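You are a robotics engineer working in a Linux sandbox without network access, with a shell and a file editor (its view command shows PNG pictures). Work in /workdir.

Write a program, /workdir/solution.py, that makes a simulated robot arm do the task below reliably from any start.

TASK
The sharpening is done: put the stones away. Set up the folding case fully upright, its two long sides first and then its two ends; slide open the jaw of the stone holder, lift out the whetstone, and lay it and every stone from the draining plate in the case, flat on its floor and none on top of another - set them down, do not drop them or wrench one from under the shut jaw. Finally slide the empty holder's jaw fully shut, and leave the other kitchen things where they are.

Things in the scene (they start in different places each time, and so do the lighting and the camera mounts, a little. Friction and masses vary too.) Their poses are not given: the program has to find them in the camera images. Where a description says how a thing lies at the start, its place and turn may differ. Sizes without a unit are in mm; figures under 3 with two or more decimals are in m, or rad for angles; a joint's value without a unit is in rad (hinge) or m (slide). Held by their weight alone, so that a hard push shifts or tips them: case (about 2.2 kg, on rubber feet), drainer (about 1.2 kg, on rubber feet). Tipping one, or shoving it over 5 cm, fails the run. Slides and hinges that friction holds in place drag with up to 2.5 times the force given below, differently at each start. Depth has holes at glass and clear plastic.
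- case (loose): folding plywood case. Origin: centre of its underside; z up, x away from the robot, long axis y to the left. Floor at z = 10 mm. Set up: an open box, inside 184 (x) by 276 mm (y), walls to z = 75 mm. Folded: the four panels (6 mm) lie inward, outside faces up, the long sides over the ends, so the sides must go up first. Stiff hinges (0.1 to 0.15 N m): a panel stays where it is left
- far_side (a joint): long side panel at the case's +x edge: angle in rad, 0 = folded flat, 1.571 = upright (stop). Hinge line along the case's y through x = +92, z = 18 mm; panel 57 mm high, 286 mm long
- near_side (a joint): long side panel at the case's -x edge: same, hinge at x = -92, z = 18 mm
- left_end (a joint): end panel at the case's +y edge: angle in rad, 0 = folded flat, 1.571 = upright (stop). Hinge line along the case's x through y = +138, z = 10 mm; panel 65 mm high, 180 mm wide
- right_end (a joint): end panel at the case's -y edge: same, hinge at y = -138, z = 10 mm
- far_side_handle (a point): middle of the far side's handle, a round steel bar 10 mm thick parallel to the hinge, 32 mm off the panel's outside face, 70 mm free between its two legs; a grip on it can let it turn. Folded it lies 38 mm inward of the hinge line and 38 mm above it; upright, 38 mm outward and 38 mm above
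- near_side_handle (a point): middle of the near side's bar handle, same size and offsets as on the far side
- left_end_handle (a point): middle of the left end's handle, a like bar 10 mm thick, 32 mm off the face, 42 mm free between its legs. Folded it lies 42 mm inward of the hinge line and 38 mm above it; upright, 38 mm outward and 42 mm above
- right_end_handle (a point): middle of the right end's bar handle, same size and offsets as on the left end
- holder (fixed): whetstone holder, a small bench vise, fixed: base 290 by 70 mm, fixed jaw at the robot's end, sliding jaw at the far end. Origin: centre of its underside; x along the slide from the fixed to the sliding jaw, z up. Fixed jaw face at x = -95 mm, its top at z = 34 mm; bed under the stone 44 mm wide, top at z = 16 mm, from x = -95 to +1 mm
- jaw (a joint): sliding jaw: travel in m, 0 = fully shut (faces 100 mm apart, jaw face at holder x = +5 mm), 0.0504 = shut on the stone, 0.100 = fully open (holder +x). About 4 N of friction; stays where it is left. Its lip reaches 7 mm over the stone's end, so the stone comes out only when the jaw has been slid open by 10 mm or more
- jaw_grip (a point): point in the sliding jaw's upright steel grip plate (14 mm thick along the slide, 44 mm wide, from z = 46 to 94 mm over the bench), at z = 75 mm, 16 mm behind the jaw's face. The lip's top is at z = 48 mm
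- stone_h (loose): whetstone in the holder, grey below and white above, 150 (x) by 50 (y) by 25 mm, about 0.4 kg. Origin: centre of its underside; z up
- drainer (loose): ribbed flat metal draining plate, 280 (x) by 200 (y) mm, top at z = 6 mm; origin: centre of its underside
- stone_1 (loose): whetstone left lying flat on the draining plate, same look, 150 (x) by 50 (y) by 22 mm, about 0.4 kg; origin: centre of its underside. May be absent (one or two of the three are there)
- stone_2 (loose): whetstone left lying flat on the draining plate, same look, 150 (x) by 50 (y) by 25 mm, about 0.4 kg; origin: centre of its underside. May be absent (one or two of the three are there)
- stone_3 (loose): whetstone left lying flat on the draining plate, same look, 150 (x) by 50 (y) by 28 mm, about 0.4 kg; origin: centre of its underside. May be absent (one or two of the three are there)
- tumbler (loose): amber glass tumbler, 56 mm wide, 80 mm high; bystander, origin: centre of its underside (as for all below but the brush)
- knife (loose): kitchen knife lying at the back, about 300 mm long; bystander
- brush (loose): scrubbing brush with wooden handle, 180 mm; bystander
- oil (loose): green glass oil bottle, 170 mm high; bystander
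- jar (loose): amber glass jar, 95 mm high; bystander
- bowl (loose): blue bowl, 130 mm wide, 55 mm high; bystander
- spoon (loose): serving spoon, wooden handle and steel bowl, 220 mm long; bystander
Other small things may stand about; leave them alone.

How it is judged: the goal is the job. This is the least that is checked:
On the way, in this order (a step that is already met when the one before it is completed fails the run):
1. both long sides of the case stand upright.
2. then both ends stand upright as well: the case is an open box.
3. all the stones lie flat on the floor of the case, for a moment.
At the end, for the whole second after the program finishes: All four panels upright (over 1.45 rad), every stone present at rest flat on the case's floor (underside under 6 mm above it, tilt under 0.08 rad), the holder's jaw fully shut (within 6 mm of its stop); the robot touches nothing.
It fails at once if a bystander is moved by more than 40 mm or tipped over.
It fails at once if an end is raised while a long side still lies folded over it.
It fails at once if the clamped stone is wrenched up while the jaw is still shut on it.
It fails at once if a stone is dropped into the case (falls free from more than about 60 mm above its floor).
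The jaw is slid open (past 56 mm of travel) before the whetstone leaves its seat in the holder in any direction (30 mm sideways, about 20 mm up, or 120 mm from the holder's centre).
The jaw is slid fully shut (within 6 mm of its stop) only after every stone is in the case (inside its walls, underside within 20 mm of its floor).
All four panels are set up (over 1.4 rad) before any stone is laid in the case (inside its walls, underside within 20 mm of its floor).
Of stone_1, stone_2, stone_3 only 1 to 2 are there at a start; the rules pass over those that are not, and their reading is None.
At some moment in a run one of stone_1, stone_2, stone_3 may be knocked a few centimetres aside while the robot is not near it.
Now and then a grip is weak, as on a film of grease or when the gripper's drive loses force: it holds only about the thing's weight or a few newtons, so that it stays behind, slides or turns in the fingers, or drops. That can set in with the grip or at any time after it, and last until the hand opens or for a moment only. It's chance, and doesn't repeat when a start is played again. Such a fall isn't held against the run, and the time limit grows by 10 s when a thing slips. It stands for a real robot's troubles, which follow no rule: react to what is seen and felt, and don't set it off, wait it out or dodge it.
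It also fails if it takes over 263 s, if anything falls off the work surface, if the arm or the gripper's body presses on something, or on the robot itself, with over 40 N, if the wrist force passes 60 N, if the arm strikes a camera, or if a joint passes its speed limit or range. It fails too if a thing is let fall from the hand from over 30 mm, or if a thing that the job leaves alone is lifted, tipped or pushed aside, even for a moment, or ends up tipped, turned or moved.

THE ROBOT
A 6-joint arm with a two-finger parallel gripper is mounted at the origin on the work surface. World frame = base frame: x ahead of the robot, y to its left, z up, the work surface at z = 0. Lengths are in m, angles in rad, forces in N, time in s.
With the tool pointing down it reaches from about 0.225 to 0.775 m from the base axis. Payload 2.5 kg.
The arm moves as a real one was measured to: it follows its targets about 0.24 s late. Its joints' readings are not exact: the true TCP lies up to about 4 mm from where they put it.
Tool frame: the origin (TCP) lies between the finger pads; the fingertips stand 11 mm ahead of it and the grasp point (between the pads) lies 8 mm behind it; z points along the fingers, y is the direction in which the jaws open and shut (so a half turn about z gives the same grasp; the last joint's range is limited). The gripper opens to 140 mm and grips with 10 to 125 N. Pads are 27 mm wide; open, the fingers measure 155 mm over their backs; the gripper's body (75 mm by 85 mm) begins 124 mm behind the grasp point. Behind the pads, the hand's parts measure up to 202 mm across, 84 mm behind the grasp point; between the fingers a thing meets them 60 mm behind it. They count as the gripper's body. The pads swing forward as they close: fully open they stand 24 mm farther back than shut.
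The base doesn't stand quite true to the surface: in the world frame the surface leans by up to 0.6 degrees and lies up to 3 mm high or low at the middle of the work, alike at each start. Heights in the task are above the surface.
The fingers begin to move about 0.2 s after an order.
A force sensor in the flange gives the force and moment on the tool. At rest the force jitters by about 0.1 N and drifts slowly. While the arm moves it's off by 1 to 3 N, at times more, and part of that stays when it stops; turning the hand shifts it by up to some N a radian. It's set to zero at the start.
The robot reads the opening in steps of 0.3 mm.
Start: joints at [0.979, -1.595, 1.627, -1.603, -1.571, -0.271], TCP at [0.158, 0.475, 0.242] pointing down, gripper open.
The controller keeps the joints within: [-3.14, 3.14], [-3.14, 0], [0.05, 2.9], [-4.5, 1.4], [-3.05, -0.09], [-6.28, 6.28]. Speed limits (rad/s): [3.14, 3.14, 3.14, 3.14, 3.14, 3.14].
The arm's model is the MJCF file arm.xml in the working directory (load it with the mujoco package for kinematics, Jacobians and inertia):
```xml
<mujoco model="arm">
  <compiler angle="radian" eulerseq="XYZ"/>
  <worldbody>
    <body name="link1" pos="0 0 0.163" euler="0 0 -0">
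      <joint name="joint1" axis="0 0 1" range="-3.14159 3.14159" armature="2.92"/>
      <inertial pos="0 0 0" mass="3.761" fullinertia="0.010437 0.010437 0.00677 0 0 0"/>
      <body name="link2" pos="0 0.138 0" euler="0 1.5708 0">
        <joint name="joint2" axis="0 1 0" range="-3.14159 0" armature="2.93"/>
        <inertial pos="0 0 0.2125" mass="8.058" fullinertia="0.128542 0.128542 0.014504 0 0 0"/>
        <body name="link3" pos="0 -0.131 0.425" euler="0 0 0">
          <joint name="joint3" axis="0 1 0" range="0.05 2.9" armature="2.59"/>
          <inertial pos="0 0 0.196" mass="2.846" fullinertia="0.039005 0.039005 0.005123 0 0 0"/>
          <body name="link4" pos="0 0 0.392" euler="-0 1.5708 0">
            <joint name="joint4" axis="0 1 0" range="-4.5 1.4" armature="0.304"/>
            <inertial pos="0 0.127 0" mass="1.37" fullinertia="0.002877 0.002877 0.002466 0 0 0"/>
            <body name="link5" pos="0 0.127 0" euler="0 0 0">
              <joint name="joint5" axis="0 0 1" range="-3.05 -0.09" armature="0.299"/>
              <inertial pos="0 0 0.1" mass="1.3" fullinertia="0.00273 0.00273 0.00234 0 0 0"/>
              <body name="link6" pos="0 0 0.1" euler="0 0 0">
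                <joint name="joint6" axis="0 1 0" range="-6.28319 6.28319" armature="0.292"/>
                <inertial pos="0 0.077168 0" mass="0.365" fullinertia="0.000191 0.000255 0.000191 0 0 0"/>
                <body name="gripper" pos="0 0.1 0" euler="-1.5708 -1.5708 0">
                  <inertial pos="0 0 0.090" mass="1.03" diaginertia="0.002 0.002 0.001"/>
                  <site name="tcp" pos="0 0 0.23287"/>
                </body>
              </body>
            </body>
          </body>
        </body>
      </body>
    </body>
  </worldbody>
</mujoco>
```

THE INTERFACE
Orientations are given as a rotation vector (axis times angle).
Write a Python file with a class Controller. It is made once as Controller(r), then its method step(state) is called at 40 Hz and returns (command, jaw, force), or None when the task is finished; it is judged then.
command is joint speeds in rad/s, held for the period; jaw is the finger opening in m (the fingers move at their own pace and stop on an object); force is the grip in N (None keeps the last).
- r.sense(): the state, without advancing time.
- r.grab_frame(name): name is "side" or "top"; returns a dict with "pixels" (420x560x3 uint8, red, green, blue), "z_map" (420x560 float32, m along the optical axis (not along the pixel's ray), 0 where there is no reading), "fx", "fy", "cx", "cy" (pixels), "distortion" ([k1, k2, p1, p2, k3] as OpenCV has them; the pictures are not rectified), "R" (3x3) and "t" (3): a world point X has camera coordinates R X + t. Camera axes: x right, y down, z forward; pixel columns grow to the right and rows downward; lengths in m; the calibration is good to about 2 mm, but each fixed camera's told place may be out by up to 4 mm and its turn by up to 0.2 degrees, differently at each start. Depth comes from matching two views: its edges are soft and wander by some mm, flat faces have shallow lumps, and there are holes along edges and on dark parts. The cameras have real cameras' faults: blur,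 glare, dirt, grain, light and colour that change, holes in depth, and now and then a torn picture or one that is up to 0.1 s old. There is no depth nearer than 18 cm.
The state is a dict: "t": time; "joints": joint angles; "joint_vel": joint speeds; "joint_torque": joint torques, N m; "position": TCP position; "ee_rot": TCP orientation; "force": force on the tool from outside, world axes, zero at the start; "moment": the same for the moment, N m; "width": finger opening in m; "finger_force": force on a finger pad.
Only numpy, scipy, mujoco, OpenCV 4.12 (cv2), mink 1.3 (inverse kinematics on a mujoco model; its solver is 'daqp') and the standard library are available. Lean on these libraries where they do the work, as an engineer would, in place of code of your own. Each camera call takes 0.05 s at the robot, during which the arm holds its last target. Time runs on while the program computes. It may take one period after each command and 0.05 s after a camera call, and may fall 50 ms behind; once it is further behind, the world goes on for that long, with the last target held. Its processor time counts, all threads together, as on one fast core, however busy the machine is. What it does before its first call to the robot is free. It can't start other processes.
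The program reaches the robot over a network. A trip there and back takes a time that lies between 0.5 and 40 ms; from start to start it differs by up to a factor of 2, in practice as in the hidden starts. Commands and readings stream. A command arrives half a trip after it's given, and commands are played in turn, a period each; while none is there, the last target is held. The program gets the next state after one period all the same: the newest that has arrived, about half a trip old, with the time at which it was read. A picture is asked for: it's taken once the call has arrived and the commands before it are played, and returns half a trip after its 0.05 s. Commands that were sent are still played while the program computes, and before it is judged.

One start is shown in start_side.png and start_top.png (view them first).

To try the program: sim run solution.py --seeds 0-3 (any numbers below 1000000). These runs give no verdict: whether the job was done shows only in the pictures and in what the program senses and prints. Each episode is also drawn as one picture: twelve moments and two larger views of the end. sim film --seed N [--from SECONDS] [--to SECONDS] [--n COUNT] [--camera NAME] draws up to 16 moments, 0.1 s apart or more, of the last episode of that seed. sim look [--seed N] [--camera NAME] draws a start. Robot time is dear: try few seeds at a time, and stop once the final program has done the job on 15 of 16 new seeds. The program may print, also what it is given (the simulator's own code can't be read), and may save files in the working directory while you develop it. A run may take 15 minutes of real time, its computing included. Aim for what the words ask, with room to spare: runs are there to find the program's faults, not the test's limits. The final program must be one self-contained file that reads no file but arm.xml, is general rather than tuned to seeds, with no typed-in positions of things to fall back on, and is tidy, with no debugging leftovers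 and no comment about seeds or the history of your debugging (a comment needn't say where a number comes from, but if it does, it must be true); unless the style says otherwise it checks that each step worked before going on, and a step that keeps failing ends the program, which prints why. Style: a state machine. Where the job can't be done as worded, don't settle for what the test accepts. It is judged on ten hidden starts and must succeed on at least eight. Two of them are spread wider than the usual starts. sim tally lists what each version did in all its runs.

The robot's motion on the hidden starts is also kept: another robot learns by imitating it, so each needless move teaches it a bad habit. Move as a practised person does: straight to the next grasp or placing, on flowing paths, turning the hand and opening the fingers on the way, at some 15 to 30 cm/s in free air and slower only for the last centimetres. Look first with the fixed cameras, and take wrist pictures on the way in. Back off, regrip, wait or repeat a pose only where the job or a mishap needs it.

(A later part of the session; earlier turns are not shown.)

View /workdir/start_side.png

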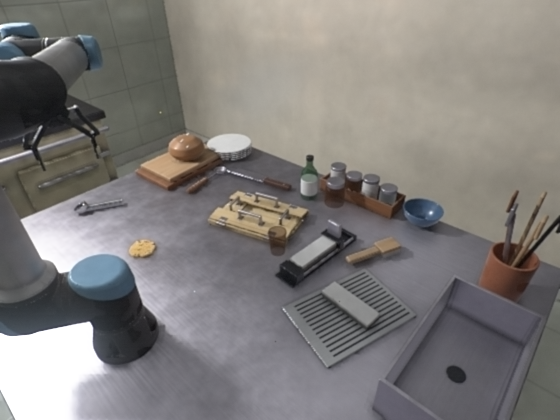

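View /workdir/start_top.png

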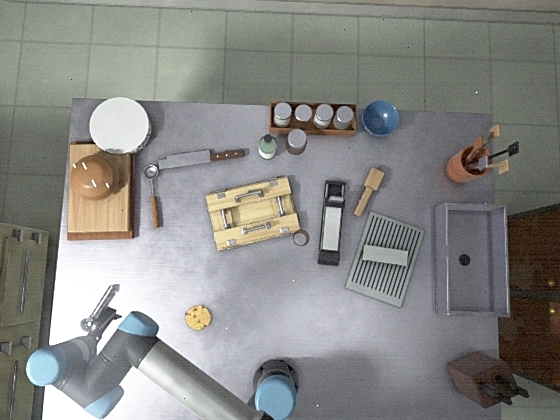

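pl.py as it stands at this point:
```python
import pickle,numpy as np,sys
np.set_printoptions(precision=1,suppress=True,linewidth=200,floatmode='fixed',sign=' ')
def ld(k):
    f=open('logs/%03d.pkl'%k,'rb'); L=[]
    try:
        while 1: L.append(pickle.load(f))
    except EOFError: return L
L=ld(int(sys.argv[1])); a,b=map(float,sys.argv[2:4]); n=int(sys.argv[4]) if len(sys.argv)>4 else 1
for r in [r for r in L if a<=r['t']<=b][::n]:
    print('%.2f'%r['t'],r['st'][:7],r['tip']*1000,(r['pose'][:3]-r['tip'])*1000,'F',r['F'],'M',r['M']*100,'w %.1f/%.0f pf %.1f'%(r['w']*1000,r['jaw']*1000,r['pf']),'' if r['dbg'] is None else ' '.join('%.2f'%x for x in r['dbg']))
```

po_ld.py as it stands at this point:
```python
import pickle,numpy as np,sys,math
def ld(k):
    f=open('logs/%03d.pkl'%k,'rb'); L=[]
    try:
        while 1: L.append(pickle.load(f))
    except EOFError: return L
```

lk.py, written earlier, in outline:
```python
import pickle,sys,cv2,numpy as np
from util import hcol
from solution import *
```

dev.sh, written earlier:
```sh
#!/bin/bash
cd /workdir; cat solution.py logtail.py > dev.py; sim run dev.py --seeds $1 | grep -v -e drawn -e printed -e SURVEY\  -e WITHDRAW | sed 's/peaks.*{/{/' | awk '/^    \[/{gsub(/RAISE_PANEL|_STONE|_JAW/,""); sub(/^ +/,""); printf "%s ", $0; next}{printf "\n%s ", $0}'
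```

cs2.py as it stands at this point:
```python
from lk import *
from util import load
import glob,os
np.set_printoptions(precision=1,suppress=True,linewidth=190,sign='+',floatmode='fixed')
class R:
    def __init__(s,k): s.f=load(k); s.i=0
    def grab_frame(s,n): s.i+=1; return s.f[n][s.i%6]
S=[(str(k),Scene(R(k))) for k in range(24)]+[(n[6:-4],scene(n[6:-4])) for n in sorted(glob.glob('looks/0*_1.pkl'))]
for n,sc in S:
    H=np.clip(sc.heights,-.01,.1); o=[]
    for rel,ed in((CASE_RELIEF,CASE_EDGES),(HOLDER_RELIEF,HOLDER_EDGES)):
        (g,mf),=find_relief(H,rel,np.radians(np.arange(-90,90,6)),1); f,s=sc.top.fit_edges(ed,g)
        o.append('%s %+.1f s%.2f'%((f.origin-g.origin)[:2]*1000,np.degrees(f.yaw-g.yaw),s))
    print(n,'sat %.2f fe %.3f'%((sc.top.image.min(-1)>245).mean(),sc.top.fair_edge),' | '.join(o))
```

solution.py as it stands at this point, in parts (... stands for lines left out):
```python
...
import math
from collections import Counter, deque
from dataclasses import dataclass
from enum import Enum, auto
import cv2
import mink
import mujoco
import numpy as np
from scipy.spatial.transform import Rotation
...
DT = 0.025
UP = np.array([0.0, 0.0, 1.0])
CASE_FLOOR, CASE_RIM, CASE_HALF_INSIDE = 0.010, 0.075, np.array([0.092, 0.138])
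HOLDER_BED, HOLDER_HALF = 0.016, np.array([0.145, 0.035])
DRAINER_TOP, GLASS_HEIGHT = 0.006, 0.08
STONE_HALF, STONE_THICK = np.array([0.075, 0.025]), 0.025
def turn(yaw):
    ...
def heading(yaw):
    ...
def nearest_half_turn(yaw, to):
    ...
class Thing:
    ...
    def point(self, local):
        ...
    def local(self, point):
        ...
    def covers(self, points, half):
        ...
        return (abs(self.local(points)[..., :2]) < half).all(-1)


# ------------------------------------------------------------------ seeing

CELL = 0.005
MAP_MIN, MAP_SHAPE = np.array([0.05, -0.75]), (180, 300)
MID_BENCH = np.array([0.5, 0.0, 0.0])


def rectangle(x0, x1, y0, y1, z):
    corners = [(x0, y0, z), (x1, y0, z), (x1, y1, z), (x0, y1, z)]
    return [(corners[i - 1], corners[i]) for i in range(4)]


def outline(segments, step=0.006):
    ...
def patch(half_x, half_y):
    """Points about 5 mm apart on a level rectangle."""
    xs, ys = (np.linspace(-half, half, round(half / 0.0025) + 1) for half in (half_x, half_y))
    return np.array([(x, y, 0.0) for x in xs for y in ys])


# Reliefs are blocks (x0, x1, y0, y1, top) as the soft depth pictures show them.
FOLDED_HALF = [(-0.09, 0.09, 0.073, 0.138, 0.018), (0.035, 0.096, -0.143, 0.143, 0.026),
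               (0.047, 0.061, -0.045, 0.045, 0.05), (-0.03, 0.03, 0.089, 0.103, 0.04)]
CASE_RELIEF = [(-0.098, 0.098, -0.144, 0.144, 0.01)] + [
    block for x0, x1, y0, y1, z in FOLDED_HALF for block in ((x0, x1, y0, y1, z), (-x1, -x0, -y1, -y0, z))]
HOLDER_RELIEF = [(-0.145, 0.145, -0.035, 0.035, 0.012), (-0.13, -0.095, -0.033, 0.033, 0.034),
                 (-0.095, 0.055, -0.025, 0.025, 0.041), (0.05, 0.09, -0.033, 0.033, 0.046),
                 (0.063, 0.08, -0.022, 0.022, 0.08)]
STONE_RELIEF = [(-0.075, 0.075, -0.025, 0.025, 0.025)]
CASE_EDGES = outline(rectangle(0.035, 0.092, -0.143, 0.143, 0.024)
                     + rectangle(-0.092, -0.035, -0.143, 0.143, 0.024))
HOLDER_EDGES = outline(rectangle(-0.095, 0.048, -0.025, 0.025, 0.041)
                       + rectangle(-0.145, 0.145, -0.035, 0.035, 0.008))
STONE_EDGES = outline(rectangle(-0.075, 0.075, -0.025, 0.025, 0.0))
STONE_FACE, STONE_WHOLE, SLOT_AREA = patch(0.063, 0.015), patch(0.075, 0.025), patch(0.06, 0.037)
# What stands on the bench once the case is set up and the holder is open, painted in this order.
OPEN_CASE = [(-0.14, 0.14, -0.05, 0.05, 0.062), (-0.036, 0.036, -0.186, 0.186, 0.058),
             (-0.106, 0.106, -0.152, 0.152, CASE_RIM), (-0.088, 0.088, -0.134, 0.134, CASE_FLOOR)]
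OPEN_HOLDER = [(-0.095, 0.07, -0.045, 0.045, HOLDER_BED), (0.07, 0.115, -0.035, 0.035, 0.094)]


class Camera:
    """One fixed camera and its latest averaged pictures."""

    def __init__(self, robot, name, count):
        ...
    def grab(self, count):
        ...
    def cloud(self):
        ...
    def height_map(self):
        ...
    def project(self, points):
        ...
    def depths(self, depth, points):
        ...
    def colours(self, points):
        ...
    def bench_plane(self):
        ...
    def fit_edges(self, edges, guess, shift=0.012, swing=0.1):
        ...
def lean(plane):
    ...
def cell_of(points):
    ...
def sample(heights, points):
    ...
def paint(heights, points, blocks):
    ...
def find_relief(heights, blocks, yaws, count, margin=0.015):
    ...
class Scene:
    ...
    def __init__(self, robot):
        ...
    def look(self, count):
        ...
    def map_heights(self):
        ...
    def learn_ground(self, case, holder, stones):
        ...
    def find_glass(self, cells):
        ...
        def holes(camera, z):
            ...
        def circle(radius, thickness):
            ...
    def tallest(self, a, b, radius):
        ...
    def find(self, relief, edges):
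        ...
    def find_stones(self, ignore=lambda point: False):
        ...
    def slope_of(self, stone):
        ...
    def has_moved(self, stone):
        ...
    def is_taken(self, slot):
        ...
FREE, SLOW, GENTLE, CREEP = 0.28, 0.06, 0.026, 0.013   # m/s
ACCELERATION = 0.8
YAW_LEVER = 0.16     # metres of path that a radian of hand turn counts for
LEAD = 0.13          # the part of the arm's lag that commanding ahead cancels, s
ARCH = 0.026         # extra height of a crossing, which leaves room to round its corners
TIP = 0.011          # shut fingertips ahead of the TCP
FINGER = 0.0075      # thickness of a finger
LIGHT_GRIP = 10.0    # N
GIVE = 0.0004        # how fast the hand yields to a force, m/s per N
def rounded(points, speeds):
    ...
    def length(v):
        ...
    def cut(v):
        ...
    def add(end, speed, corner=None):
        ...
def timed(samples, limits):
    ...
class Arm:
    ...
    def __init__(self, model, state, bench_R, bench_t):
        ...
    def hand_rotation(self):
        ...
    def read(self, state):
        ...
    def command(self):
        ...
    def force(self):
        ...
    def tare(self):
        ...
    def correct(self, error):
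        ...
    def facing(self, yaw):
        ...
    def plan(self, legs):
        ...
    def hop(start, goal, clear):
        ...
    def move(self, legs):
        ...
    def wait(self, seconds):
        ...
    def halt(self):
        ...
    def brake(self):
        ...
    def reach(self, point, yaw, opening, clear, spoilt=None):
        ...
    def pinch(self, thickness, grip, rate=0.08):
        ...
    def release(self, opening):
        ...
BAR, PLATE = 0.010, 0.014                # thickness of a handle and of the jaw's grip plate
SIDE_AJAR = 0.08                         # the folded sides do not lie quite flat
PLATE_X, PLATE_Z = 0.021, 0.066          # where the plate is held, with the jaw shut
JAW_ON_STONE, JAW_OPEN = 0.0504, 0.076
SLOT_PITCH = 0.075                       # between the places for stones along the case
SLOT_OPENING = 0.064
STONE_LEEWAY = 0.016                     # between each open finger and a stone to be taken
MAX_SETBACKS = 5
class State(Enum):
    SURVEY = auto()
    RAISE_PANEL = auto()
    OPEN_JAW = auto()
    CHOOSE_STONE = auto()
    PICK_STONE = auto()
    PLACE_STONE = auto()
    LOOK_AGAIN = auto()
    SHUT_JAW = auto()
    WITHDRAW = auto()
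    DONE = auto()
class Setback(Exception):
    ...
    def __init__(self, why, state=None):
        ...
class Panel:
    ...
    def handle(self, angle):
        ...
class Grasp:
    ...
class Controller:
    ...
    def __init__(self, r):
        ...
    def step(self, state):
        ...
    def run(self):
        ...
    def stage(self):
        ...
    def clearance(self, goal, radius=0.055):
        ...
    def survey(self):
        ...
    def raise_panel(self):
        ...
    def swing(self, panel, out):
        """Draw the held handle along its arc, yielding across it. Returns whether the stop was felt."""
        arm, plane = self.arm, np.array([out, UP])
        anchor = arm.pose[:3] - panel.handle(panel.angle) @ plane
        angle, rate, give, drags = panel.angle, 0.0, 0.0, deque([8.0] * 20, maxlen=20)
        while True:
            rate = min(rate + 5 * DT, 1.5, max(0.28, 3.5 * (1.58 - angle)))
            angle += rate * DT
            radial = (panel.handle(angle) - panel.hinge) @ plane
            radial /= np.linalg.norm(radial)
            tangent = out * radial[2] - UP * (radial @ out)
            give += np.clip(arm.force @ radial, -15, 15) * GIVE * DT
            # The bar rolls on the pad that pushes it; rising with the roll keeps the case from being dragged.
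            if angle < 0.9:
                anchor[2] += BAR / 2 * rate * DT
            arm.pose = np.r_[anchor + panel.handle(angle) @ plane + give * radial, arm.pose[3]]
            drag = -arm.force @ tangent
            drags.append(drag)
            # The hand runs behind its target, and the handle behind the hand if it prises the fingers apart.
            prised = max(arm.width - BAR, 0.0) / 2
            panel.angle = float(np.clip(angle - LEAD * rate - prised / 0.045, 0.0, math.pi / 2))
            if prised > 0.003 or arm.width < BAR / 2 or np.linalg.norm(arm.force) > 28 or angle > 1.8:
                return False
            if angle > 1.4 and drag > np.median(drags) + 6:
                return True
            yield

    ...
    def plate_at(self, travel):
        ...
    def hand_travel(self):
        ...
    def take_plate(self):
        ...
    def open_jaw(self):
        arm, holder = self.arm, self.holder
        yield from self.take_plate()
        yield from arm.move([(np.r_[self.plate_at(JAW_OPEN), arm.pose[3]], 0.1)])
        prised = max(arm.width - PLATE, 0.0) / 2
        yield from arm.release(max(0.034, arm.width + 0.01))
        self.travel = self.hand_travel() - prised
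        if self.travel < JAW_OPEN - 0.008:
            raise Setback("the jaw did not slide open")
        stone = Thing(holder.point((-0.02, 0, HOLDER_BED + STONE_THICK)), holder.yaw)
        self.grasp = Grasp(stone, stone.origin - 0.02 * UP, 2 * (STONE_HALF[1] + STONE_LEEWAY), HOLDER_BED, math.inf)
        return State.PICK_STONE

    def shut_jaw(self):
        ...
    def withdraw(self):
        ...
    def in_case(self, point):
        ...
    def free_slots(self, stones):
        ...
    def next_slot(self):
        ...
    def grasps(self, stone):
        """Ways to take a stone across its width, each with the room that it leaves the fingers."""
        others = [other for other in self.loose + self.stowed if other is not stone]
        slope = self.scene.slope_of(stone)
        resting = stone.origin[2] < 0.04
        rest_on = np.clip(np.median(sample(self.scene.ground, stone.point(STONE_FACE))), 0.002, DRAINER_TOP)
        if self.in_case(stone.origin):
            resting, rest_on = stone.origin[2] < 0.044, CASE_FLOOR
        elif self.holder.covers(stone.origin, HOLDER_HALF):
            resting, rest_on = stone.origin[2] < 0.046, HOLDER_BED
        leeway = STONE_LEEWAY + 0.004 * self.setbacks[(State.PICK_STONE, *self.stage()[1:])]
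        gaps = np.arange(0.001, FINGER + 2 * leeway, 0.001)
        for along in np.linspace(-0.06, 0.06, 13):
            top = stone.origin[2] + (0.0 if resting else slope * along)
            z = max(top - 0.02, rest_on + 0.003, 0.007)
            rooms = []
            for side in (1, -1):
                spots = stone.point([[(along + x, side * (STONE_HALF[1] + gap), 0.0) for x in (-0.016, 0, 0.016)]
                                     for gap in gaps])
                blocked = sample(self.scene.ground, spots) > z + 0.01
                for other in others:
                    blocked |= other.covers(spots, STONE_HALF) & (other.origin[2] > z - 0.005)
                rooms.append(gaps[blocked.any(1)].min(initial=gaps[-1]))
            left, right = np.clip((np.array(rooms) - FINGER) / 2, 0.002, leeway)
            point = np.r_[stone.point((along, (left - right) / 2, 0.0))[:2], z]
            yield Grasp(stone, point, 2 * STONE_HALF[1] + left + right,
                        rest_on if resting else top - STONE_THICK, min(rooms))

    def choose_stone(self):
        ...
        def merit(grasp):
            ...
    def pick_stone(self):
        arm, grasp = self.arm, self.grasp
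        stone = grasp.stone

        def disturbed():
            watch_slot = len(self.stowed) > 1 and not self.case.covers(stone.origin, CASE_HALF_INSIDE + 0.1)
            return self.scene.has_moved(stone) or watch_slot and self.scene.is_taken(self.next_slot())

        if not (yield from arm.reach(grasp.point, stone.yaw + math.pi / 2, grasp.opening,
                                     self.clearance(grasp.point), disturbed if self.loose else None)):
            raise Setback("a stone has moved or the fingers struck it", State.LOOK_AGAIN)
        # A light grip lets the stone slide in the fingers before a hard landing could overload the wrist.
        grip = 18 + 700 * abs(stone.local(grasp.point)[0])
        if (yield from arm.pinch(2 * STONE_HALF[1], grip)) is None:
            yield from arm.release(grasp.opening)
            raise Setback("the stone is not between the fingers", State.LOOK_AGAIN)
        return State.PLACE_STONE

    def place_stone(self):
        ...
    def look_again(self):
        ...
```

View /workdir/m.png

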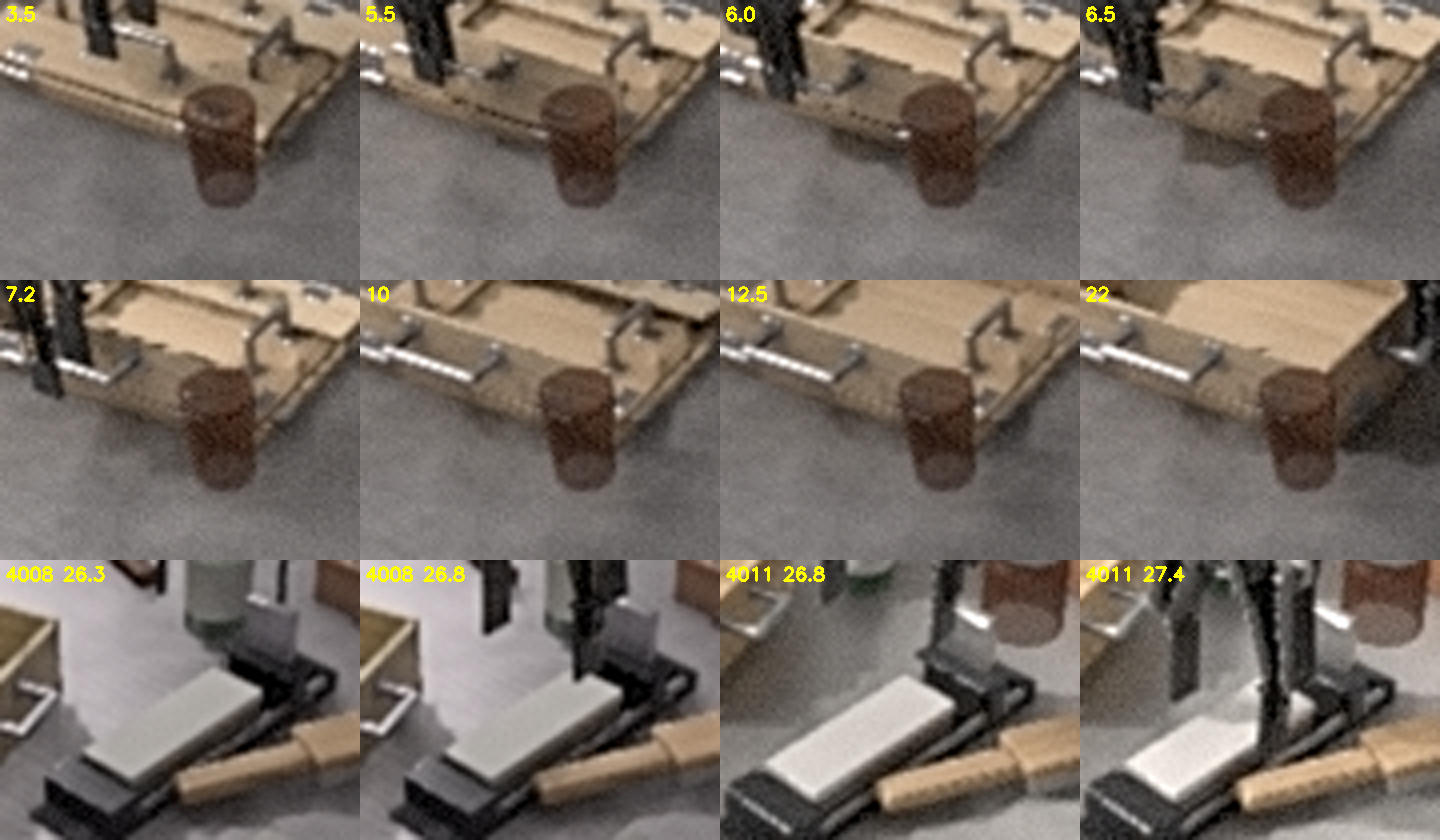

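```bash
cd /workdir && (cat solution.py logtail.py; cat <<'E'
_C2=Controller
class Controller(_C2):
    def step(self,state):
        if self.raised>=2: return None
        return super().step(state)
E
) > dev.py; sim run dev.py --seeds 4003 | grep -v -e drawn -e printed; python pl.py 30 3.6 7.2 2 | cut -c1-150; sim tally | tail -1
```

```text
seed 4003: ran (13.22 s, 0.77 s of it while the program computed)
  peaks (forces smoothed over 0.04 s; joint_speed as a share of its limit): {'wrist_N': 21.44, 'joint_speed': 0.31}
    log 30
    [1.2] SURVEY 
    [7.0] RAISE_PANEL 
    [11.9] RAISE_PANEL 
1 run
3.60 RAISE_P [ 431.2  232.5   42.9] [ 0.1  0.0 -2.0] F [-0.2  0.0 -0.5] M [  2.0  -0.4 -11.3] w 43.9/42 pf 0.0 
3.65 RAISE_P [ 431.1  232.5   41.4] [ 0.1  0.1 -0.4] F [-0.1  0.1  0.1] M [ -0.8   2.1 -13.1] w 43.9/39 pf 0.0 
3.70 RAISE_P [ 431.1  232.5   40.7] [ 0.2  0.1  0.2] F [ 0.2 -0.4  0.1] M [ -1.9   1.0 -14.6] w 43.9/36 pf 0.0 
3.75 RAISE_P [ 431.1  232.5   40.5] [ 0.1  0.0  0.4] F [-0.2  0.0  0.4] M [  1.8   0.2 -13.8] w 43.9/33 pf 0.0 
3.80 RAISE_P [ 431.2  232.5   40.5] [ 0.1  0.0  0.4] F [-0.3  0.0  0.0] M [ -0.6  -0.4 -14.0] w 43.9/30 pf 0.0 
3.85 RAISE_P [ 431.2  232.5   40.6] [ 0.0  0.0  0.3] F [-0.2  0.2  0.0] M [ -0.6   1.5 -12.3] w 41.9/27 pf 0.0 
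3.90 RAISE_P [ 431.2  232.5   40.7] [ 0.0  0.0  0.2] F [-0.5  0.1 -0.0] M [ -0.4   0.6 -12.7] w 39.0/24 pf 0.0 
3.95 RAISE_P [ 431.2  232.5   40.8] [ 0.0  0.0  0.2] F [ 0.0  0.5 -0.1] M [ -0.4   1.3 -13.6] w 35.9/21 pf 0.0 
4.00 RAISE_P [ 431.2  232.5   40.8] [ 0.0 -0.0  0.1] F [ 0.0  0.1  0.3] M [ -1.7   2.8 -14.2] w 33.1/18 pf 0.0 
4.05 RAISE_P [ 431.3  232.5   40.9] [-0.0  0.0  0.1] F [ 0.1  0.4 -0.3] M [ -0.4   0.5 -15.1] w 29.9/15 pf 0.0 
4.10 RAISE_P [ 431.2  232.5   40.9] [ 0.0 -0.0  0.1] F [ 0.3  0.1 -0.2] M [ -1.3   1.5 -12.1] w 27.1/12 pf 0.0 
4.15 RAISE_P [ 431.2  232.6   40.9] [ 0.0 -0.0  0.0] F [ 0.3  0.3 -0.2] M [ -2.4   1.8 -13.6] w 23.9/9 pf 0.0 
4.20 RAISE_P [ 431.3  232.5   40.9] [-0.0  0.0 -0.0] F [ 0.0  0.3  0.1] M [  0.4   0.8 -14.7] w 21.1/6 pf 0.0 
4.25 RAISE_P [ 431.2  232.5   40.9] [ 0.0 -0.0  0.0] F [-0.1  0.3  0.1] M [ -0.2   1.0 -14.5] w 18.0/3 pf 0.0 
4.30 RAISE_P [ 431.3  232.5   40.9] [-0.0  0.0  0.0] F [ 0.2  0.4  0.2] M [ -3.2   4.2 -14.7] w 15.1/0 pf 0.1 
4.35 RAISE_P [ 430.8  232.4   40.7] [-1.1 -0.3  0.2] F [-5.5 -1.1 -1.9] M [-48.1 173.3  -7.7] w 12.0/0 pf 2.7 
4.40 RAISE_P [ 430.3  232.3   40.4] [-0.6 -0.2  0.5] F [-4.6 -1.1 -2.4] M [-46.3 156.3   4.4] w 9.4/0 pf 10.2 
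4.45 RAISE_P [ 431.9  232.7   40.5] [-0.4 -0.1  0.5] F [ 1.5  1.0 -6.5] M [ 11.3 -56.5   1.1] w 9.4/0 pf 10.3 
4.50 RAISE_P [ 431.7  232.6   40.6] [-0.9 -0.2  1.0] F [ 2.3  0.9 -5.8] M [ 15.8 -78.4   2.0] w 9.4/0 pf 10.3 
4.55 RAISE_P [ 431.6  232.6   40.7] [-1.9 -0.5  1.9] F [ 2.7  0.9 -5.4] M [ 20.3 -92.4   2.5] w 9.4/0 pf 10.4 
4.60 RAISE_P [ 431.2  232.5   41.0] [-3.3 -0.8  3.1] F [ 3.2  0.8 -5.9] M [  23.5 -105.3    1.8] w 9.4/0 pf 10.4 
4.65 RAISE_P [ 430.5  232.3   41.6] [-4.9 -1.2  4.3] F [ 2.7  0.9 -6.5] M [  23.7 -109.3    3.2] w 9.4/0 pf 10.4 
4.70 RAISE_P [ 429.2  232.0   42.6] [-6.6 -1.7  5.3] F [ 3.5  1.0 -6.4] M [  25.4 -114.7   -0.5] w 9.4/0 pf 10.3 
4.75 RAISE_P [ 427.5  231.5   44.2] [-8.3 -2.1  5.8] F [ 3.5  1.0 -6.1] M [  23.8 -114.2   -0.6] w 9.4/0 pf 10.3 
4.80 RAISE_P [ 425.0  230.8   45.9] [-9.4 -2.4  5.9] F [ 3.5  1.3 -7.6] M [  17.5 -106.5   -0.5] w 9.4/0 pf 10.2 
4.85 RAISE_P [ 421.9  230.0   47.9] [-10.0  -2.5   5.4] F [ 3.3  1.0 -7.1] M [  13.5 -105.1    0.4] w 9.4/0 pf 10.1 
4.90 RAISE_P [ 418.5  229.2   49.9] [-10.4  -2.6   4.5] F [ 2.8  1.2 -7.4] M [  11.7 -104.8    2.6] w 9.4/0 pf 10.0 
4.95 RAISE_P [ 414.7  228.2   51.6] [-10.5  -2.7   3.7] F [ 3.4  0.7 -8.8] M [   7.9 -109.9   -2.8] w 9.4/0 pf 9.9 
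5.00 RAISE_P [ 411.0  227.3   53.0] [-10.6  -2.7   2.8] F [ 3.9  0.7 -9.5] M [   4.3 -116.3    0.3] w 9.4/0 pf 9.8 
5.05 RAISE_P [ 407.2  226.2   54.2] [-10.6  -2.7   1.9] F [  4.1   1.5 -10.7] M [   5.8 -129.1   -2.1] w 9.4/0 pf 9.7 
5.10 RAISE_P [ 403.4  225.3   55.0] [-10.5  -2.7   0.9] F [  4.8   1.4 -10.2] M [  10.5 -148.1   -2.0] w 9.4/0 pf 9.7 
5.15 RAISE_P [ 399.5  224.3   55.5] [-10.4  -2.6  -0.3] F [  4.8   1.8 -11.6] M [  33.8 -154.8   -1.7] w 9.4/0 pf 9.6 
5.20 RAISE_P [ 395.8  223.4   55.7] [-10.3  -2.7  -1.6] F [  4.6   2.8 -10.0] M [  46.3 -161.7    0.8] w 9.4/0 pf 9.6 
5.25 RAISE_P [ 392.2  222.5   55.6] [-10.3  -2.7  -2.7] F [ 4.9  2.7 -5.6] M [  49.2 -176.6   -0.6] w 9.4/0 pf 9.9 
5.30 RAISE_P [ 389.0  221.6   55.3] [-10.6  -2.7  -3.8] F [ 5.7  2.7  4.0] M [  55.2 -195.3   -2.5] w 9.4/0 pf 10.4 
5.35 RAISE_P [ 385.8  220.8   54.7] [-10.4  -2.7  -4.6] F [ 5.1  2.9  5.0] M [  59.2 -183.9   -0.0] w 9.4/0 pf 10.5 
5.40 RAISE_P [ 382.3  219.9   53.5] [-9.3 -2.4 -4.7] F [ 4.2  1.9  7.0] M [  47.3 -141.7   -2.8] w 9.4/0 pf 10.7 
5.45 RAISE_P [ 378.9  219.0   52.2] [-7.9 -2.0 -4.5] F [ 3.1  1.6  9.4] M [ 35.8 -99.7  -3.2] w 9.4/0 pf 10.9 
5.50 RAISE_P [ 376.0  218.2   50.8] [-6.7 -1.7 -4.1] F [ 1.3  1.9  9.6] M [ 26.0 -66.6   4.1] w 9.4/0 pf 11.0 
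5.55 RAISE_P [ 373.4  217.6   49.5] [-5.5 -1.4 -3.6] F [ 1.2  0.9  9.5] M [ 20.8 -45.9  -0.3] w 9.4/0 pf 11.0 
5.60 RAISE_P [ 371.3  217.1   48.3] [-4.5 -1.2 -3.2] F [ 1.2  1.0  9.1] M [ 17.1 -41.7   1.1] w 9.4/0 pf 11.0 
5.65 RAISE_P [ 369.7  216.6   47.3] [-3.8 -1.0 -2.8] F [ 1.3  1.3  8.7] M [ 20.0 -46.5   2.4] w 9.4/0 pf 11.0 
5.70 RAISE_P [ 368.3  216.3   46.4] [-3.2 -0.8 -2.4] F [ 1.4  1.0  8.2] M [ 24.6 -56.0  -0.5] w 9.4/0 pf 10.9 
5.75 RAISE_P [ 367.2  216.0   45.6] [-2.8 -0.7 -2.1] F [ 1.6  0.8  7.3] M [ 28.0 -65.8  -0.8] w 9.4/0 pf 10.9 
5.80 RAISE_P [ 366.3  215.8   45.0] [-2.5 -0.7 -1.9] F [ 2.1  0.7  6.5] M [ 30.2 -76.4   0.0] w 9.4/0 pf 10.9 
5.85 RAISE_P [ 365.6  215.6   44.5] [-2.3 -0.6 -1.9] F [ 2.0  1.4  6.2] M [ 32.8 -84.0   1.1] w 9.4/0 pf 10.9 
5.90 RAISE_P [ 365.0  215.4   44.0] [-2.2 -0.6 -1.8] F [ 2.5  1.0  5.3] M [ 38.5 -97.4  -1.5] w 9.4/0 pf 10.9 
5.95 RAISE_P [ 364.4  215.3   43.5] [-2.2 -0.6 -1.9] F [ 2.4  1.9  5.6] M [ 38.1 -96.4  -0.1] w 9.4/0 pf 10.9 
6.00 RAISE_P [ 363.9  215.2   43.1] [-2.2 -0.6 -1.9] F [ 2.7  1.6  6.0] M [ 37.9 -93.2   0.8] w 9.4/0 pf 10.9 
6.05 RAISE_P [ 363.4  215.0   42.6] [-2.2 -0.6 -1.9] F [ 2.6  1.7  5.3] M [ 39.8 -97.0  -0.6] w 9.4/0 pf 10.9 
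6.10 RAISE_P [ 362.8  214.9   42.1] [-2.2 -0.6 -2.0] F [ 3.0  1.4  5.8] M [ 39.6 -86.4  -1.1] w 9.4/0 pf 10.9 
6.15 RAISE_P [ 362.2  214.7   41.6] [-2.1 -0.6 -1.9] F [ 2.3  1.0  5.5] M [ 35.8 -83.0   0.3] w 9.4/0 pf 10.9 
6.20 RAISE_P [ 361.7  214.6   41.1] [-2.1 -0.6 -2.0] F [ 1.6  1.1  5.9] M [ 31.2 -71.4   1.9] w 9.4/0 pf 11.0 
6.25 RAISE_P [ 361.2  214.5   40.6] [-2.1 -0.6 -2.0] F [ 2.0  1.0  5.9] M [ 31.1 -70.8  -0.9] w 9.4/0 pf 11.0 
6.30 RAISE_P [ 360.7  214.4   40.1] [-2.1 -0.6 -2.0] F [ 1.3  0.9  6.4] M [ 29.5 -59.2  -0.5] w 9.4/0 pf 11.0 
6.35 RAISE_P [ 360.2  214.2   39.6] [-2.1 -0.6 -2.0] F [ 2.1  1.3  5.6] M [ 28.0 -62.2  -0.1] w 9.4/0 pf 11.0 
6.40 RAISE_P [ 359.7  214.1   39.0] [-2.0 -0.6 -2.0] F [ 1.6  1.3  6.2] M [ 27.9 -55.9   2.0] w 9.4/0 pf 11.0 
6.45 RAISE_P [ 359.2  214.0   38.5] [-2.0 -0.6 -2.1] F [ 1.3  1.0  6.6] M [ 30.8 -58.2   2.7] w 9.4/0 pf 11.0 
6.50 RAISE_P [ 358.7  213.8   38.0] [-2.0 -0.6 -2.1] F [ 1.0  1.2  6.5] M [ 27.5 -50.4   1.9] w 9.4/0 pf 11.1 
6.55 RAISE_P [ 358.2  213.7   37.4] [-2.0 -0.6 -2.1] F [ 1.2  1.3  6.0] M [ 27.0 -50.1  -0.4] w 9.4/0 pf 11.1 
6.60 RAISE_P [ 357.7  213.6   36.8] [-1.9 -0.6 -2.1] F [ 1.6  1.2  6.3] M [ 23.0 -46.2  -2.5] w 9.4/0 pf 11.1 
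6.65 RAISE_P [ 357.5  213.6   36.5] [ 0.0  0.0  0.0] F [  2.4   1.2  13.5] M [ 34.7 -54.0  -3.1] w 9.4/0 pf 11.6 
6.70 RAISE_P [ 357.4  213.5   36.3] [ 0.1  0.0  0.2] F [  1.6   1.1  20.7] M [ 33.8 -41.5  -4.1] w 9.4/28 pf 12.2 
6.75 RAISE_P [ 357.5  213.6   36.4] [-0.0 -0.0  0.1] F [  0.4   0.1  12.3] M [ 7.0  2.9 -2.6] w 9.4/28 pf 11.6 
6.80 RAISE_P [ 357.6  213.7   36.7] [-0.1 -0.1 -0.2] F [ 0.2  0.2  4.5] M [ 7.8 15.4 -3.1] w 9.4/28 pf 11.0 
6.85 RAISE_P [ 357.7  213.6   36.7] [-0.2 -0.1 -0.2] F [-0.4 -0.1  4.3] M [ 4.2 26.4 -1.4] w 9.4/28 pf 11.0 
6.90 RAISE_P [ 357.7  213.7   36.7] [-0.2 -0.1 -0.2] F [ 0.5  0.2  1.3] M [  2.8   9.1 -13.1] w 10.3/28 pf 1.4 
6.95 RAISE_P [ 357.6  213.6   36.6] [-0.1 -0.0 -0.1] F [ 0.3 -0.2 -1.6] M [ -1.3   2.0 -15.2] w 21.4/28 pf 0.0 
7.00 RAISE_P [ 357.5  213.6   36.5] [-0.0 -0.0  0.3] F [ 0.0  0.1  0.2] M [ -2.9   2.7 -15.5] w 27.6/28 pf 0.0 
7.05 RAISE_P [ 357.5  213.5   36.5] [ 0.0  0.0  2.0] F [ 0.0 -0.1 -0.0] M [ -2.1   2.1 -15.9] w 27.9/28 pf 0.0 
7.10 RAISE_P [ 357.4  213.6   36.6] [ 0.1 -0.0  5.3] F [-0.0 -0.0 -0.2] M [  0.2   2.4 -16.3] w 27.9/28 pf 0.0 
7.15 RAISE_P [ 357.4  213.5   37.3] [  0.1   0.1  10.1] F [ 0.2  0.4 -0.0] M [ -1.0   0.7 -15.5] w 27.9/28 pf 0.0 
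7.20 RAISE_P [ 357.3  213.5   39.2] [  0.3   0.1  15.7] F [ 0.2 -0.1 -0.5] M [ -3.0   1.7 -11.0] w 27.9/28 pf 0.0 
version 22, dev.py: 1 runs, on seeds 4003; peak wrist force 21 N, highest fall 0 mm, largest shift of a thing to be left alone 3 mm
```

```bash
cd /workdir && cat > sw.py <<'E'
import numpy as np,sys,math,os
from po_ld import ld
for k in range(int(sys.argv[1]),int(sys.argv[2])+1):
    if not os.path.exists('logs/%03d.pkl'%k): continue
    L=ld(k); i=1; o=[]
    while i<len(L):
        if L[i]['st']=='RAISE_PANEL' and L[i]['w']<.0115 and L[i]['jaw']==0:
            j=i
            while j<len(L)-1 and L[j]['jaw']==0: j+=1
            S=L[i:j]; i=j
            if len(S)>30:
                T=np.array([r['tip'] for r in S]); F=np.array([r['F'] for r in S]); u=T[-1]-T[3]; u[2]=0; D=np.linalg.norm(u); u/=D
                s=(T-T[3])@u; z=[F[np.argmax(s>x),2] if x else F[4,2] for x in(0,.005,.015,.03,.045,.06)]
                o.append('z'+''.join('%4.0f'%x for x in z)+' h%2.0f D%.0f'%((-F@u)[:-4].max(),D*1000))
        i+=1
    print('%2d'%k,' |'.join(o[:4]))
E
python sw.py 12 30
```

```text
12 z   6   2  10   6   5   3 h14 D74 |z   5   7  18  10   7   4 h18 D74 |z   3   0   6   8   7   5 h15 D79 |z  -0  -3   8  12   7   7 h13 D80
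13 z  -1  -4   1   9   7   6 h 8 D71 |z   1   7  14   6   5   4 h16 D74 |z   4   1  10   8   5   5 h18 D79 |z  -0  -0  10  10   6   5 h13 D80
14 z  -1  -0   5   5   4   3 h10 D73 |z   1   2   9   7   3   4 h12 D72 |z   2  -1   9   7   6   5 h12 D79 |z   1  -2   5   9   6   5 h11 D82
15 z   5   0  10  11   5   4 h14 D76 |z   2   4   9   5   4   4 h11 D73 |z  -1  -1  10   8   5   3 h13 D80 |z  -0  -2   7   8   6   5 h13 D80
16 z  -1  -1   5   6   6   4 h12 D74 |z   7   8  10   5   5   3 h18 D75 |z   2  -0  11   7   4   3 h13 D80 |z   1  -2   9   7   6   5 h14 D80
17 z  -6  -4   1   6   3   3 h 8 D72 |z  -4   7  10   6   5   2 h14 D73 |z  -2  -2  12   8   6   5 h15 D80 |z  -0  -2  10   7   5   4 h13 D80
18 z  -0  -2   0   3   3   3 h 7 D71 |z   2   2   7   6   4   3 h11 D77 |z   2  -1   2   9   6   5 h13 D81 |z   0  -1   4   6   3   4 h10 D81
19 z  -8  -5   1   9   7   5 h 9 D72 |z   3   3   7   8   6   5 h11 D72 |z   1   0  11   8   5   3 h14 D80 |z  -1  -1   9   8   5   5 h13 D80
20 z  -6  -3   3   7   5   4 h10 D73 |z  -2   0   5   8   5   5 h12 D77 |z   0  -0   8   8   6   3 h11 D81 |z   1  -2   0   8  11  10 h10 D86
21 z  -0  -4  -9 -13   2   3 h 5 D73 |z   2  -1   3   3   5   4 h10 D74 |z   0  -7  -3  -1   4   5 h11 D82 |z   0  -5  -3  -0   6   4 h 5 D80
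22 z  -7  -6  -5  -2   6   4 h 7 D70 |z  -3  -2   1   1   4   5 h 8 D73 |z  -1  -6  -2  -2   1   4 h10 D83 |z   1  -7  -4   0   6   5 h 8 D80
23 z  -0  -2   1  -0  -1  -1 h 9 D31 |z  -4  -3   4   5   5   1 h 7 D50 |z   1   3   9  11   7   5 h18 D67 |z   6   5   4   4   4   4 h 5 D14
24 z  -7  -8  -7  -5   7   4 h 7 D69 |z   2  -1   3   1   2   3 h 8 D74 |z   2  -5  -4  -3  -1   5 h 9 D85 |z  -0  -5  -3  -2   6   5 h 6 D80
25 z  -8  -4  -0   7   4   4 h 7 D69 |z   2  -6  -8  -6  -1   4 h 7 D72 |z   5  -5  -4  -4  -0   4 h14 D83 |z  -0  -7  -5   0   7   6 h 8 D80
26 z   4  -1   2   7   5   4 h 8 D77 |z   1  -0   2   1   4   3 h 8 D74 |z   1  -2  -2   2   3   2 h 5 D69 |z   1  -6  -3  -1   5   4 h 6 D80
27 z   7  -5  -6  -9   6   4 h 9 D76 |z   6   1   7   4   6   6 h13 D75 |z  -1  -5  -3  -2   4   4 h 6 D80 |z   0  -5  -2  -0   4   2 h 5 D80
28 z   1  -2   2   5   3   4 h 7 D75 |z   3  -6  -7  -6  -0   5 h 8 D72 |z   2  -5  -4  -4  -3   5 h 8 D85 |z   0  -4  -2   1   5   3 h 5 D80
29 z   4  -2   1   7   5   4 h 8 D77 |z   1   0   2   2   4   4 h 8 D74 |z  -4  -4  -2   0   4   4 h 5 D80 |z   1  -6  -4  -2   5   4 h 7 D80
30 z  -6  -7  -8 -10   6   9 h 6 D77 |z  -3   6   9   5   4   3 h15 D77
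```

```bash
cd /workdir && cp solution.py keep.py && python - <<'E'
s=open('solution.py').read()
def rep(a,b):
    global s
    assert s.count(a)==1,a
    s=s.replace(a,b)
rep('''            give += np.clip(arm.force @ radial, -15, 15) * GIVE * DT
            # The bar rolls on the pad that pushes it; rising with the roll keeps the case from being dragged.
            if angle < 0.9:
                anchor[2] += BAR / 2 * rate * DT
''','''            press = np.clip(arm.force @ radial, -15, 15)
            give += press * GIVE * DT
            # The bar rolls on the pad that pushes it. The hand rises with the roll, so as not to drag the case,
            # unless it is already lifting the case off its feet.
            if angle < 0.9:
                anchor[2] += BAR / 2 * rate * DT * np.clip(1 + press / 5, 0.0, 1.0)
''')
rep('''        stone = Thing(holder.point((-0.02, 0, HOLDER_BED + STONE_THICK)), holder.yaw)
        self.grasp = Grasp(stone, stone.origin - 0.02 * UP, 2 * (STONE_HALF[1] + STONE_LEEWAY), HOLDER_BED, math.inf)
        return State.PICK_STONE
''','''        self.loose = [Thing(holder.point((-0.02, 0, HOLDER_BED + STONE_THICK)), holder.yaw)]
        return State.CHOOSE_STONE
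''')
rep("OPEN_HOLDER = [(-0.095, 0.07, -0.045, 0.045, HOLDER_BED)","OPEN_HOLDER = [(-0.095, 0.07, -0.04, 0.04, HOLDER_BED)")
rep('''self.clearance(grasp.point), disturbed if self.loose else None)):''','''self.clearance(grasp.point), None if seated else disturbed)):''')
rep('''        stone = grasp.stone

        def disturbed''','''        stone = grasp.stone
        seated = self.holder.covers(stone.origin, HOLDER_HALF)

        def disturbed''')
open('solution.py','w').write(s)
E
(cat solution.py logtail.py; cat <<'E'
_C2=Controller
class Controller(_C2):
    def step(self,state):
        if self.arm: return None
        return super().step(state)
E
) > dev.py; sim run dev.py --seeds 4008,4011,4005,4010 | grep -e log -e seed
cat > hg.py <<'E'
from lk import *
import glob
ims=[]
for n in sorted(glob.glob('looks/0*_1.pkl')):
    sc=scene(n[6:-4]); sc.learn_ground(sc.case,sc.holder,[Thing(*f) for f in sc.found])
    c=Controller(None); c.scene,c.case,c.holder=sc,sc.case,sc.holder
    st=Thing(sc.holder.point((-0.02,0,0.041)),sc.holder.yaw); c.loose=[st]
    try:
        for _ in c.choose_stone(): pass
    except Setback as e: print(n,e); continue
    g=c.grasp; print(n[6:9],(st.local(g.point)*1000).round(1),'open %.0f room %.0f'%(g.opening*1000,g.room*1000),end=' | ')
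    if int(n[6:9])>30:
        P=sc.holder.point(np.array([[(x,y,0) for y in np.arange(.07,-.0751,-.005)] for x in np.arange(-.08,.05,.02)]))
        print(); print((sample(sc.ground,P)*1000).round().astype(int))
E
python -c "
import numpy as np; np.set_printoptions(linewidth=200); exec(open('hg.py').read())"
```

```text
seed 4008: ran (2.55 s, 0.84 s of it while the program computed)
    log 31
seed 4011: ran (2.55 s, 0.85 s of it while the program computed)
    log 32
seed 4005: ran (2.53 s, 0.78 s of it while the program computed)
    log 34
seed 4010: ran (2.57 s, 0.83 s of it while the program computed)
    log 33
seed 4005 drawn, picture: /workdir/pics/film_166_4005.png
seed 4008 drawn, picture: /workdir/pics/film_166_4008.png
seed 4010 drawn, picture: /workdir/pics/film_166_4010.png
seed 4011 drawn, picture: /workdir/pics/film_166_4011.png
001 [  0.   0. -20.] open 82 room 39 | 002 [  0.   0. -20.] open 82 room 39 | 003 [  0.   0. -20.] open 82 room 39 | 004 [  0.   0. -20.] open 82 room 39 | 005 [  0.   0. -20.] open 82 room 39 | 006 [ -0.   -0.5 -20. ] open 80 room 37 | 007 [  0.   0. -20.] open 82 room 39 | 008 [  0.   0. -20.] open 82 room 39 | 009 [  0.   0. -20.] open 82 room 39 | 010 [  0.   -1.2 -20. ] open 79 room 34 | 011 [  0.   0. -20.] open 82 room 39 | 012 [  0.   0. -20.] open 82 room 39 | 013 [  0.   0. -20.] open 82 room 39 | 014 [  0.   0. -20.] open 82 room 39 | 015 [  0.   0. -20.] open 82 room 39 | 016 [  0.   0. -20.] open 82 room 39 | 017 [  0.   0. -20.] open 82 room 39 | 018 [  0.   0. -20.] open 82 room 39 | 019 [  0.   0. -20.] open 82 room 39 | 020 [  0.   0. -20.] open 82 room 39 | 021 [  0.   0. -20.] open 82 room 39 | 022 [  0.   0. -20.] open 82 room 39 | 023 [  0.   0. -20.] open 82 room 39 | 024 [  0.   0. -20.] open 82 room 39 | 025 [  0.   0. -20.] open 82 room 39 | 026 [  0.   0. -20.] open 82 room 39 | 027 [  0.   0. -20.] open 82 room 39 | 028 [  0.   0. -20.] open 82 room 39 | 029 [  0.   0. -20.] open 82 room 39 | 030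 [  0.   0. -20.] open 82 room 39 | 031 [  0.   0. -20.] open 82 room 39 | 
[[58  2  3  2  2  0  4 16 16 16 16 16 16 16 16 16 16 16 16 16 16 16  3  2  2  1  1  1  2  3]
 [ 0  0  1  0  4  1  6 16 16 16 16 16 16 16 16 16 16 16 16 16 16 16 16 11  6  2  0 -1 -1  0]
 [-1  1  2  4  4  5  9 16 16 16 16 16 16 16 16 16 16 16 16 16 16 16 16 21 18 13  9  5  2  2]
 [-3 -2 -1 -1  3 -1 10 16 16 16 16 16 16 16 16 16 16 16 16 16 16 16 16 24 25 24 21 16 11  6]
 [-5 -4 -3 -1 -1 -4  0 16 16 16 16 16 16 16 16 16 16 16 16 16 16 16 16 13 16 19 21 23 22 17]
 [-3 -4 -2 -3 -6 -4 16 16 16 16 16 16 16 16 16 16 16 16 16 16 16 16 16  6  7  8 10 14 17 20]
 [-1 -1  1 -6 -6 -3 16 16 16 16 16 16 16 16 16 16 16 16 16 16 16 16  5  4  4  5 11 16 22 27]]
032 [  0.   0. -20.] open 82 room 39 | 
[[ 1  2  3  4  6  9 11 16 16 16 16 16 16 16 16 16 16 16 16 16 16 16 16  3  1 -1 -1 -1 -2 -1]
 [ 2  3  5  6  8  9  8 16 16 16 16 16 16 16 16 16 16 16 16 16 16 16 16  2  2  2  2  1  0  0]
 [ 1  2  4  5  6  0 16 16 16 16 16 16 16 16 16 16 16 16 16 16 16 16 16 15 10  5  2  1  0 -1]
 [ 1  2  1  3  0 -3 16 16 16 16 16 16 16 16 16 16 16 16 16 16 16 16 24 26 24 18 10  4  1  0]
 [ 1  2  2  2  3 -3 16 16 16 16 16 16 16 16 16 16 16 16 16 16 16 16 17 20 23 23 20 15  9  4]
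 [-3  0  1  2  1 -3 16 16 16 16 16 16 16 16 16 16 16 16 16 16 16 16 10 12 16 20 22 22 18 12]
 [-1  1  1  3  4  6  8 16 16 16 16 16 16 16 16 16 16 16 16 16 16 16 16  5  7 12 18 21 22 21]]
033 [  0.   0. -20.] open 82 room 39 | 
[[ 2  3  4  5  6  9 16 16 16 16 16 16 16 16 16 16 16 16 16 16 16 16 -1  0 -1 -2 -2 -2 -2 -1]
 [-1 -1 -1  1 -4 -1 16 16 16 16 16 16 16 16 16 16 16 16 16 16 16 16  0 -1 -1 -2 -2 -3 -3 -3]
 [ 0  2  3  1 -3 -1 16 16 16 16 16 16 16 16 16 16 16 16 16 16 16 16  2  1 -1 -1 -1 -1 -1 -1]
 [ 4  3  3  3  3  5 16 16 16 16 16 16 16 16 16 16 16 16 16 16 16 16  1  1  1  1  1  1  1  0]
 [ 9  6  5  6  8 10 16 16 16 16 16 16 16 16 16 16 16 16 16 16 16 16  1 -1  0  0  1  1  1  0]
 [ 4  2  2  4  7  7 16 16 16 16 16 16 16 16 16 16 16 16 16 16 16 16 -3 -4 -4 -3 -3 -2 -2 -2]
 [-3 -3 -2  0  0  1 16 16 16 16 16 16 16 16 16 16 16 16 16 16 16 16  0 -3 -3 -3 -2 -3 -3 -3]]
034 [  0.   0. -20.] open 82 room 39 | 
[[ 1  1  0  0  0 -2 -2 16 16 16 16 16 16 16 16 16 16 16 16 16 16 16 16  0  0  2  6 21 24 15]
 [ 0 -1 -1  2  3  6 16 16 16 16 16 16 16 16 16 16 16 16 16 16 16 16  1  3  7 10 14 20 24 23]
 [-1  0  0  2  4  0 16 16 16 16 16 16 16 16 16 16 16 16 16 16 16 16  0  1  3  5  8 14 19 23]
 [ 1  2  3  4  0  7 16 16 16 16 16 16 16 16 16 16 16 16 16 16 16 16 -1  0  1  3  5  6  9 13]
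 [ 4  5  4  3  2  4 13 16 16 16 16 16 16 16 16 16 16 16 16 16 16 16 16 -1 -1 -1  0  1  3  5]
 [ 1  2  3  6  9 11 15 16 16 16 16 16 16 16 16 16 16 16 16 16 16 16 16  1  0 -1 -1  0  0  2]
 [ 1  2  3  6  8 10 15 16 16 16 16 16 16 16 16 16 16 16 16 16 16 16 16  3  0 -1 -1  0  0  1]]
```

```bash
cd /workdir && python - <<'E'
s=open('solution.py').read()
def rep(a,b):
    global s
    assert s.count(a)==1,a
    s=s.replace(a,b)
rep("blocked = sample(self.scene.ground, spots) > z + 0.01","blocked = sample(self.scene.ground, spots) > max(z - 0.002, DRAINER_TOP + DEPTH_LUMPS)")
rep("MID_BENCH = np.array([0.5, 0.0, 0.0])\n","MID_BENCH = np.array([0.5, 0.0, 0.0])\nDEPTH_LUMPS = 0.013   # a bump lower than this may be a fault of the depth picture\n")
open('solution.py','w').write(s)
E
cat > hg.py <<'E'
from lk import *
import glob
for n in sorted(glob.glob('looks/0*_1.pkl')):
    sc=scene(n[6:-4]); D=[Thing(*f) for f in sc.found]; sc.learn_ground(sc.case,sc.holder,D)
    c=Controller(None); c.scene,c.case,c.holder=sc,sc.case,sc.holder; o=[]
    for loose in ([Thing(sc.holder.point((-0.02,0,0.041)),sc.holder.yaw)],D,D[1:]):
        if not loose: continue
        c.loose=loose
        for _ in c.choose_stone(): pass
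        g=c.grasp; o.append('%+3.0f %+2.0f open %.0f room %.0f'%(*g.stone.local(g.point)[:2]*1000,g.opening*1000,g.room*1000))
    print(n[6:9],' | '.join(o))
E
python hg.py; awk 'length>120' solution.py; ./dev.sh 4003,4011; sim tally | tail -1; python sw.py 35 36
```

```text
001  +0 +0 open 82 room 39 |  +0 +0 open 82 room 39
002  +0 +0 open 82 room 39 |  +0 +0 open 82 room 39 |  +0 +0 open 82 room 39
003  +0 +0 open 82 room 39 |  +0 +0 open 82 room 39
004  +0 +0 open 82 room 39 |  +0 +0 open 82 room 39 |  +0 +0 open 82 room 39
005  +0 +0 open 82 room 39 |  +0 +0 open 82 room 39
006  -0 -1 open 80 room 37 |  +0 +0 open 82 room 39 |  +0 +0 open 82 room 39
007  +0 +0 open 82 room 39 |  +0 +0 open 82 room 39 |  +0 +0 open 82 room 39
008  +0 +0 open 82 room 39 |  +0 +0 open 82 room 39
009  +0 +0 open 82 room 39 |  +0 +0 open 82 room 39 |  +0 +0 open 82 room 39
010  +0 -1 open 79 room 34 |  +0 +0 open 82 room 39
011  +0 +0 open 82 room 39 |  +0 +0 open 82 room 39
012  +0 +0 open 82 room 39 |  +0 +0 open 82 room 39
013  +0 +0 open 82 room 39 |  +0 +0 open 82 room 39
014  +0 +0 open 82 room 39 |  +0 +0 open 82 room 39
015 +10 +5 open 72 room 19 |  +0 +0 open 82 room 39
016  +0 +0 open 82 room 39 |  +0 +0 open 82 room 39
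017  +0 +0 open 82 room 39 |  +0 +0 open 82 room 39
018  +0 +0 open 82 room 39 |  +0 +0 open 82 room 39
019  +0 +0 open 82 room 39 |  +0 +0 open 82 room 39
020  +0 +0 open 82 room 39 |  +0 +0 open 82 room 39
021  +0 +0 open 82 room 39 |  +0 +0 open 82 room 39
022  +0 +0 open 82 room 39 |  +0 +0 open 82 room 39
023  +0 +0 open 82 room 39 |  +0 +0 open 82 room 39
024  +0 +0 open 82 room 39 |  +0 +0 open 82 room 39 |  +0 +0 open 82 room 39
025  +0 +0 open 82 room 39 |  +0 +0 open 82 room 39
026  +0 +0 open 82 room 39 |  +0 +0 open 82 room 39
027  +0 +0 open 82 room 39 |  +0 +0 open 82 room 39 |  +0 +0 open 82 room 39
028  +0 +0 open 82 room 39 |  +0 +0 open 82 room 39
029  +0 +0 open 82 room 39 |  +0 +0 open 82 room 39
030  +0 +0 open 82 room 39 |  +0 +0 open 82 room 39
031  -0 +6 open 70 room 17 |  +0 +0 open 82 room 39
032 -40 -0 open 82 room 39 |  +0 +0 open 82 room 39
033  +0 +0 open 82 room 39 |  +0 +0 open 82 room 39 |  +0 +0 open 82 room 39
034  +0 +0 open 82 room 39 |  +0 +0 open 82 room 39

seed 4003: ran (53.53 s, 1.07 s of it while the program computed) 
  {'wrist_N': 23.54, 'joint_speed': 0.5} 
    log 36 [6.5]   [11.5]   [16.8]   [21.7]   [25.6] OPEN  [25.6] CHOOSE  [28.6] PICK  [32.6] PLACE  [32.6] CHOOSE  
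    PICK_STONE: a stone has moved or the fingers struck it [35.6] PICK  [37.6] LOOK_AGAIN  [38.2] CHOOSE  [41.7] PICK  [46.3] PLACE  [51.5] SHUT  
    Done: the case is up, 2 stones lie in it and the jaw is shut. 
seed 4011: ran (48.24 s, 0.93 s of it while the program computed) 
  {'wrist_N': 23.48, 'joint_speed': 0.53} 
    log 35 [6.8]   [11.4]   [16.6]   [21.5]   [25.1] OPEN  [25.1] CHOOSE  [28.0] PICK  [31.9] PLACE  [31.9] CHOOSE  [36.5] PICK  [41.2] PLACE  [46.2] SHUT  
    Done: the case is up, 2 stones lie in it and the jaw is shut. 
2 run The program as it stands hasn't run.
35 z  -7  -5  -0   4   6   5 h 8 D74 |z  -0   3   3   2   7   4 h10 D74 |z   4  -3  -1  -3   4   4 h12 D79 |z   0  -3   2   1   4   3 h 7 D80
36 z  -7  -5  -3   1   5   3 h 7 D70 |z  -2   3  10   6   4   4 h14 D78 |z   1  -6  -0   0   0   3 h 8 D84 |z   0  -3   3   2   5   5 h 9 D80
```

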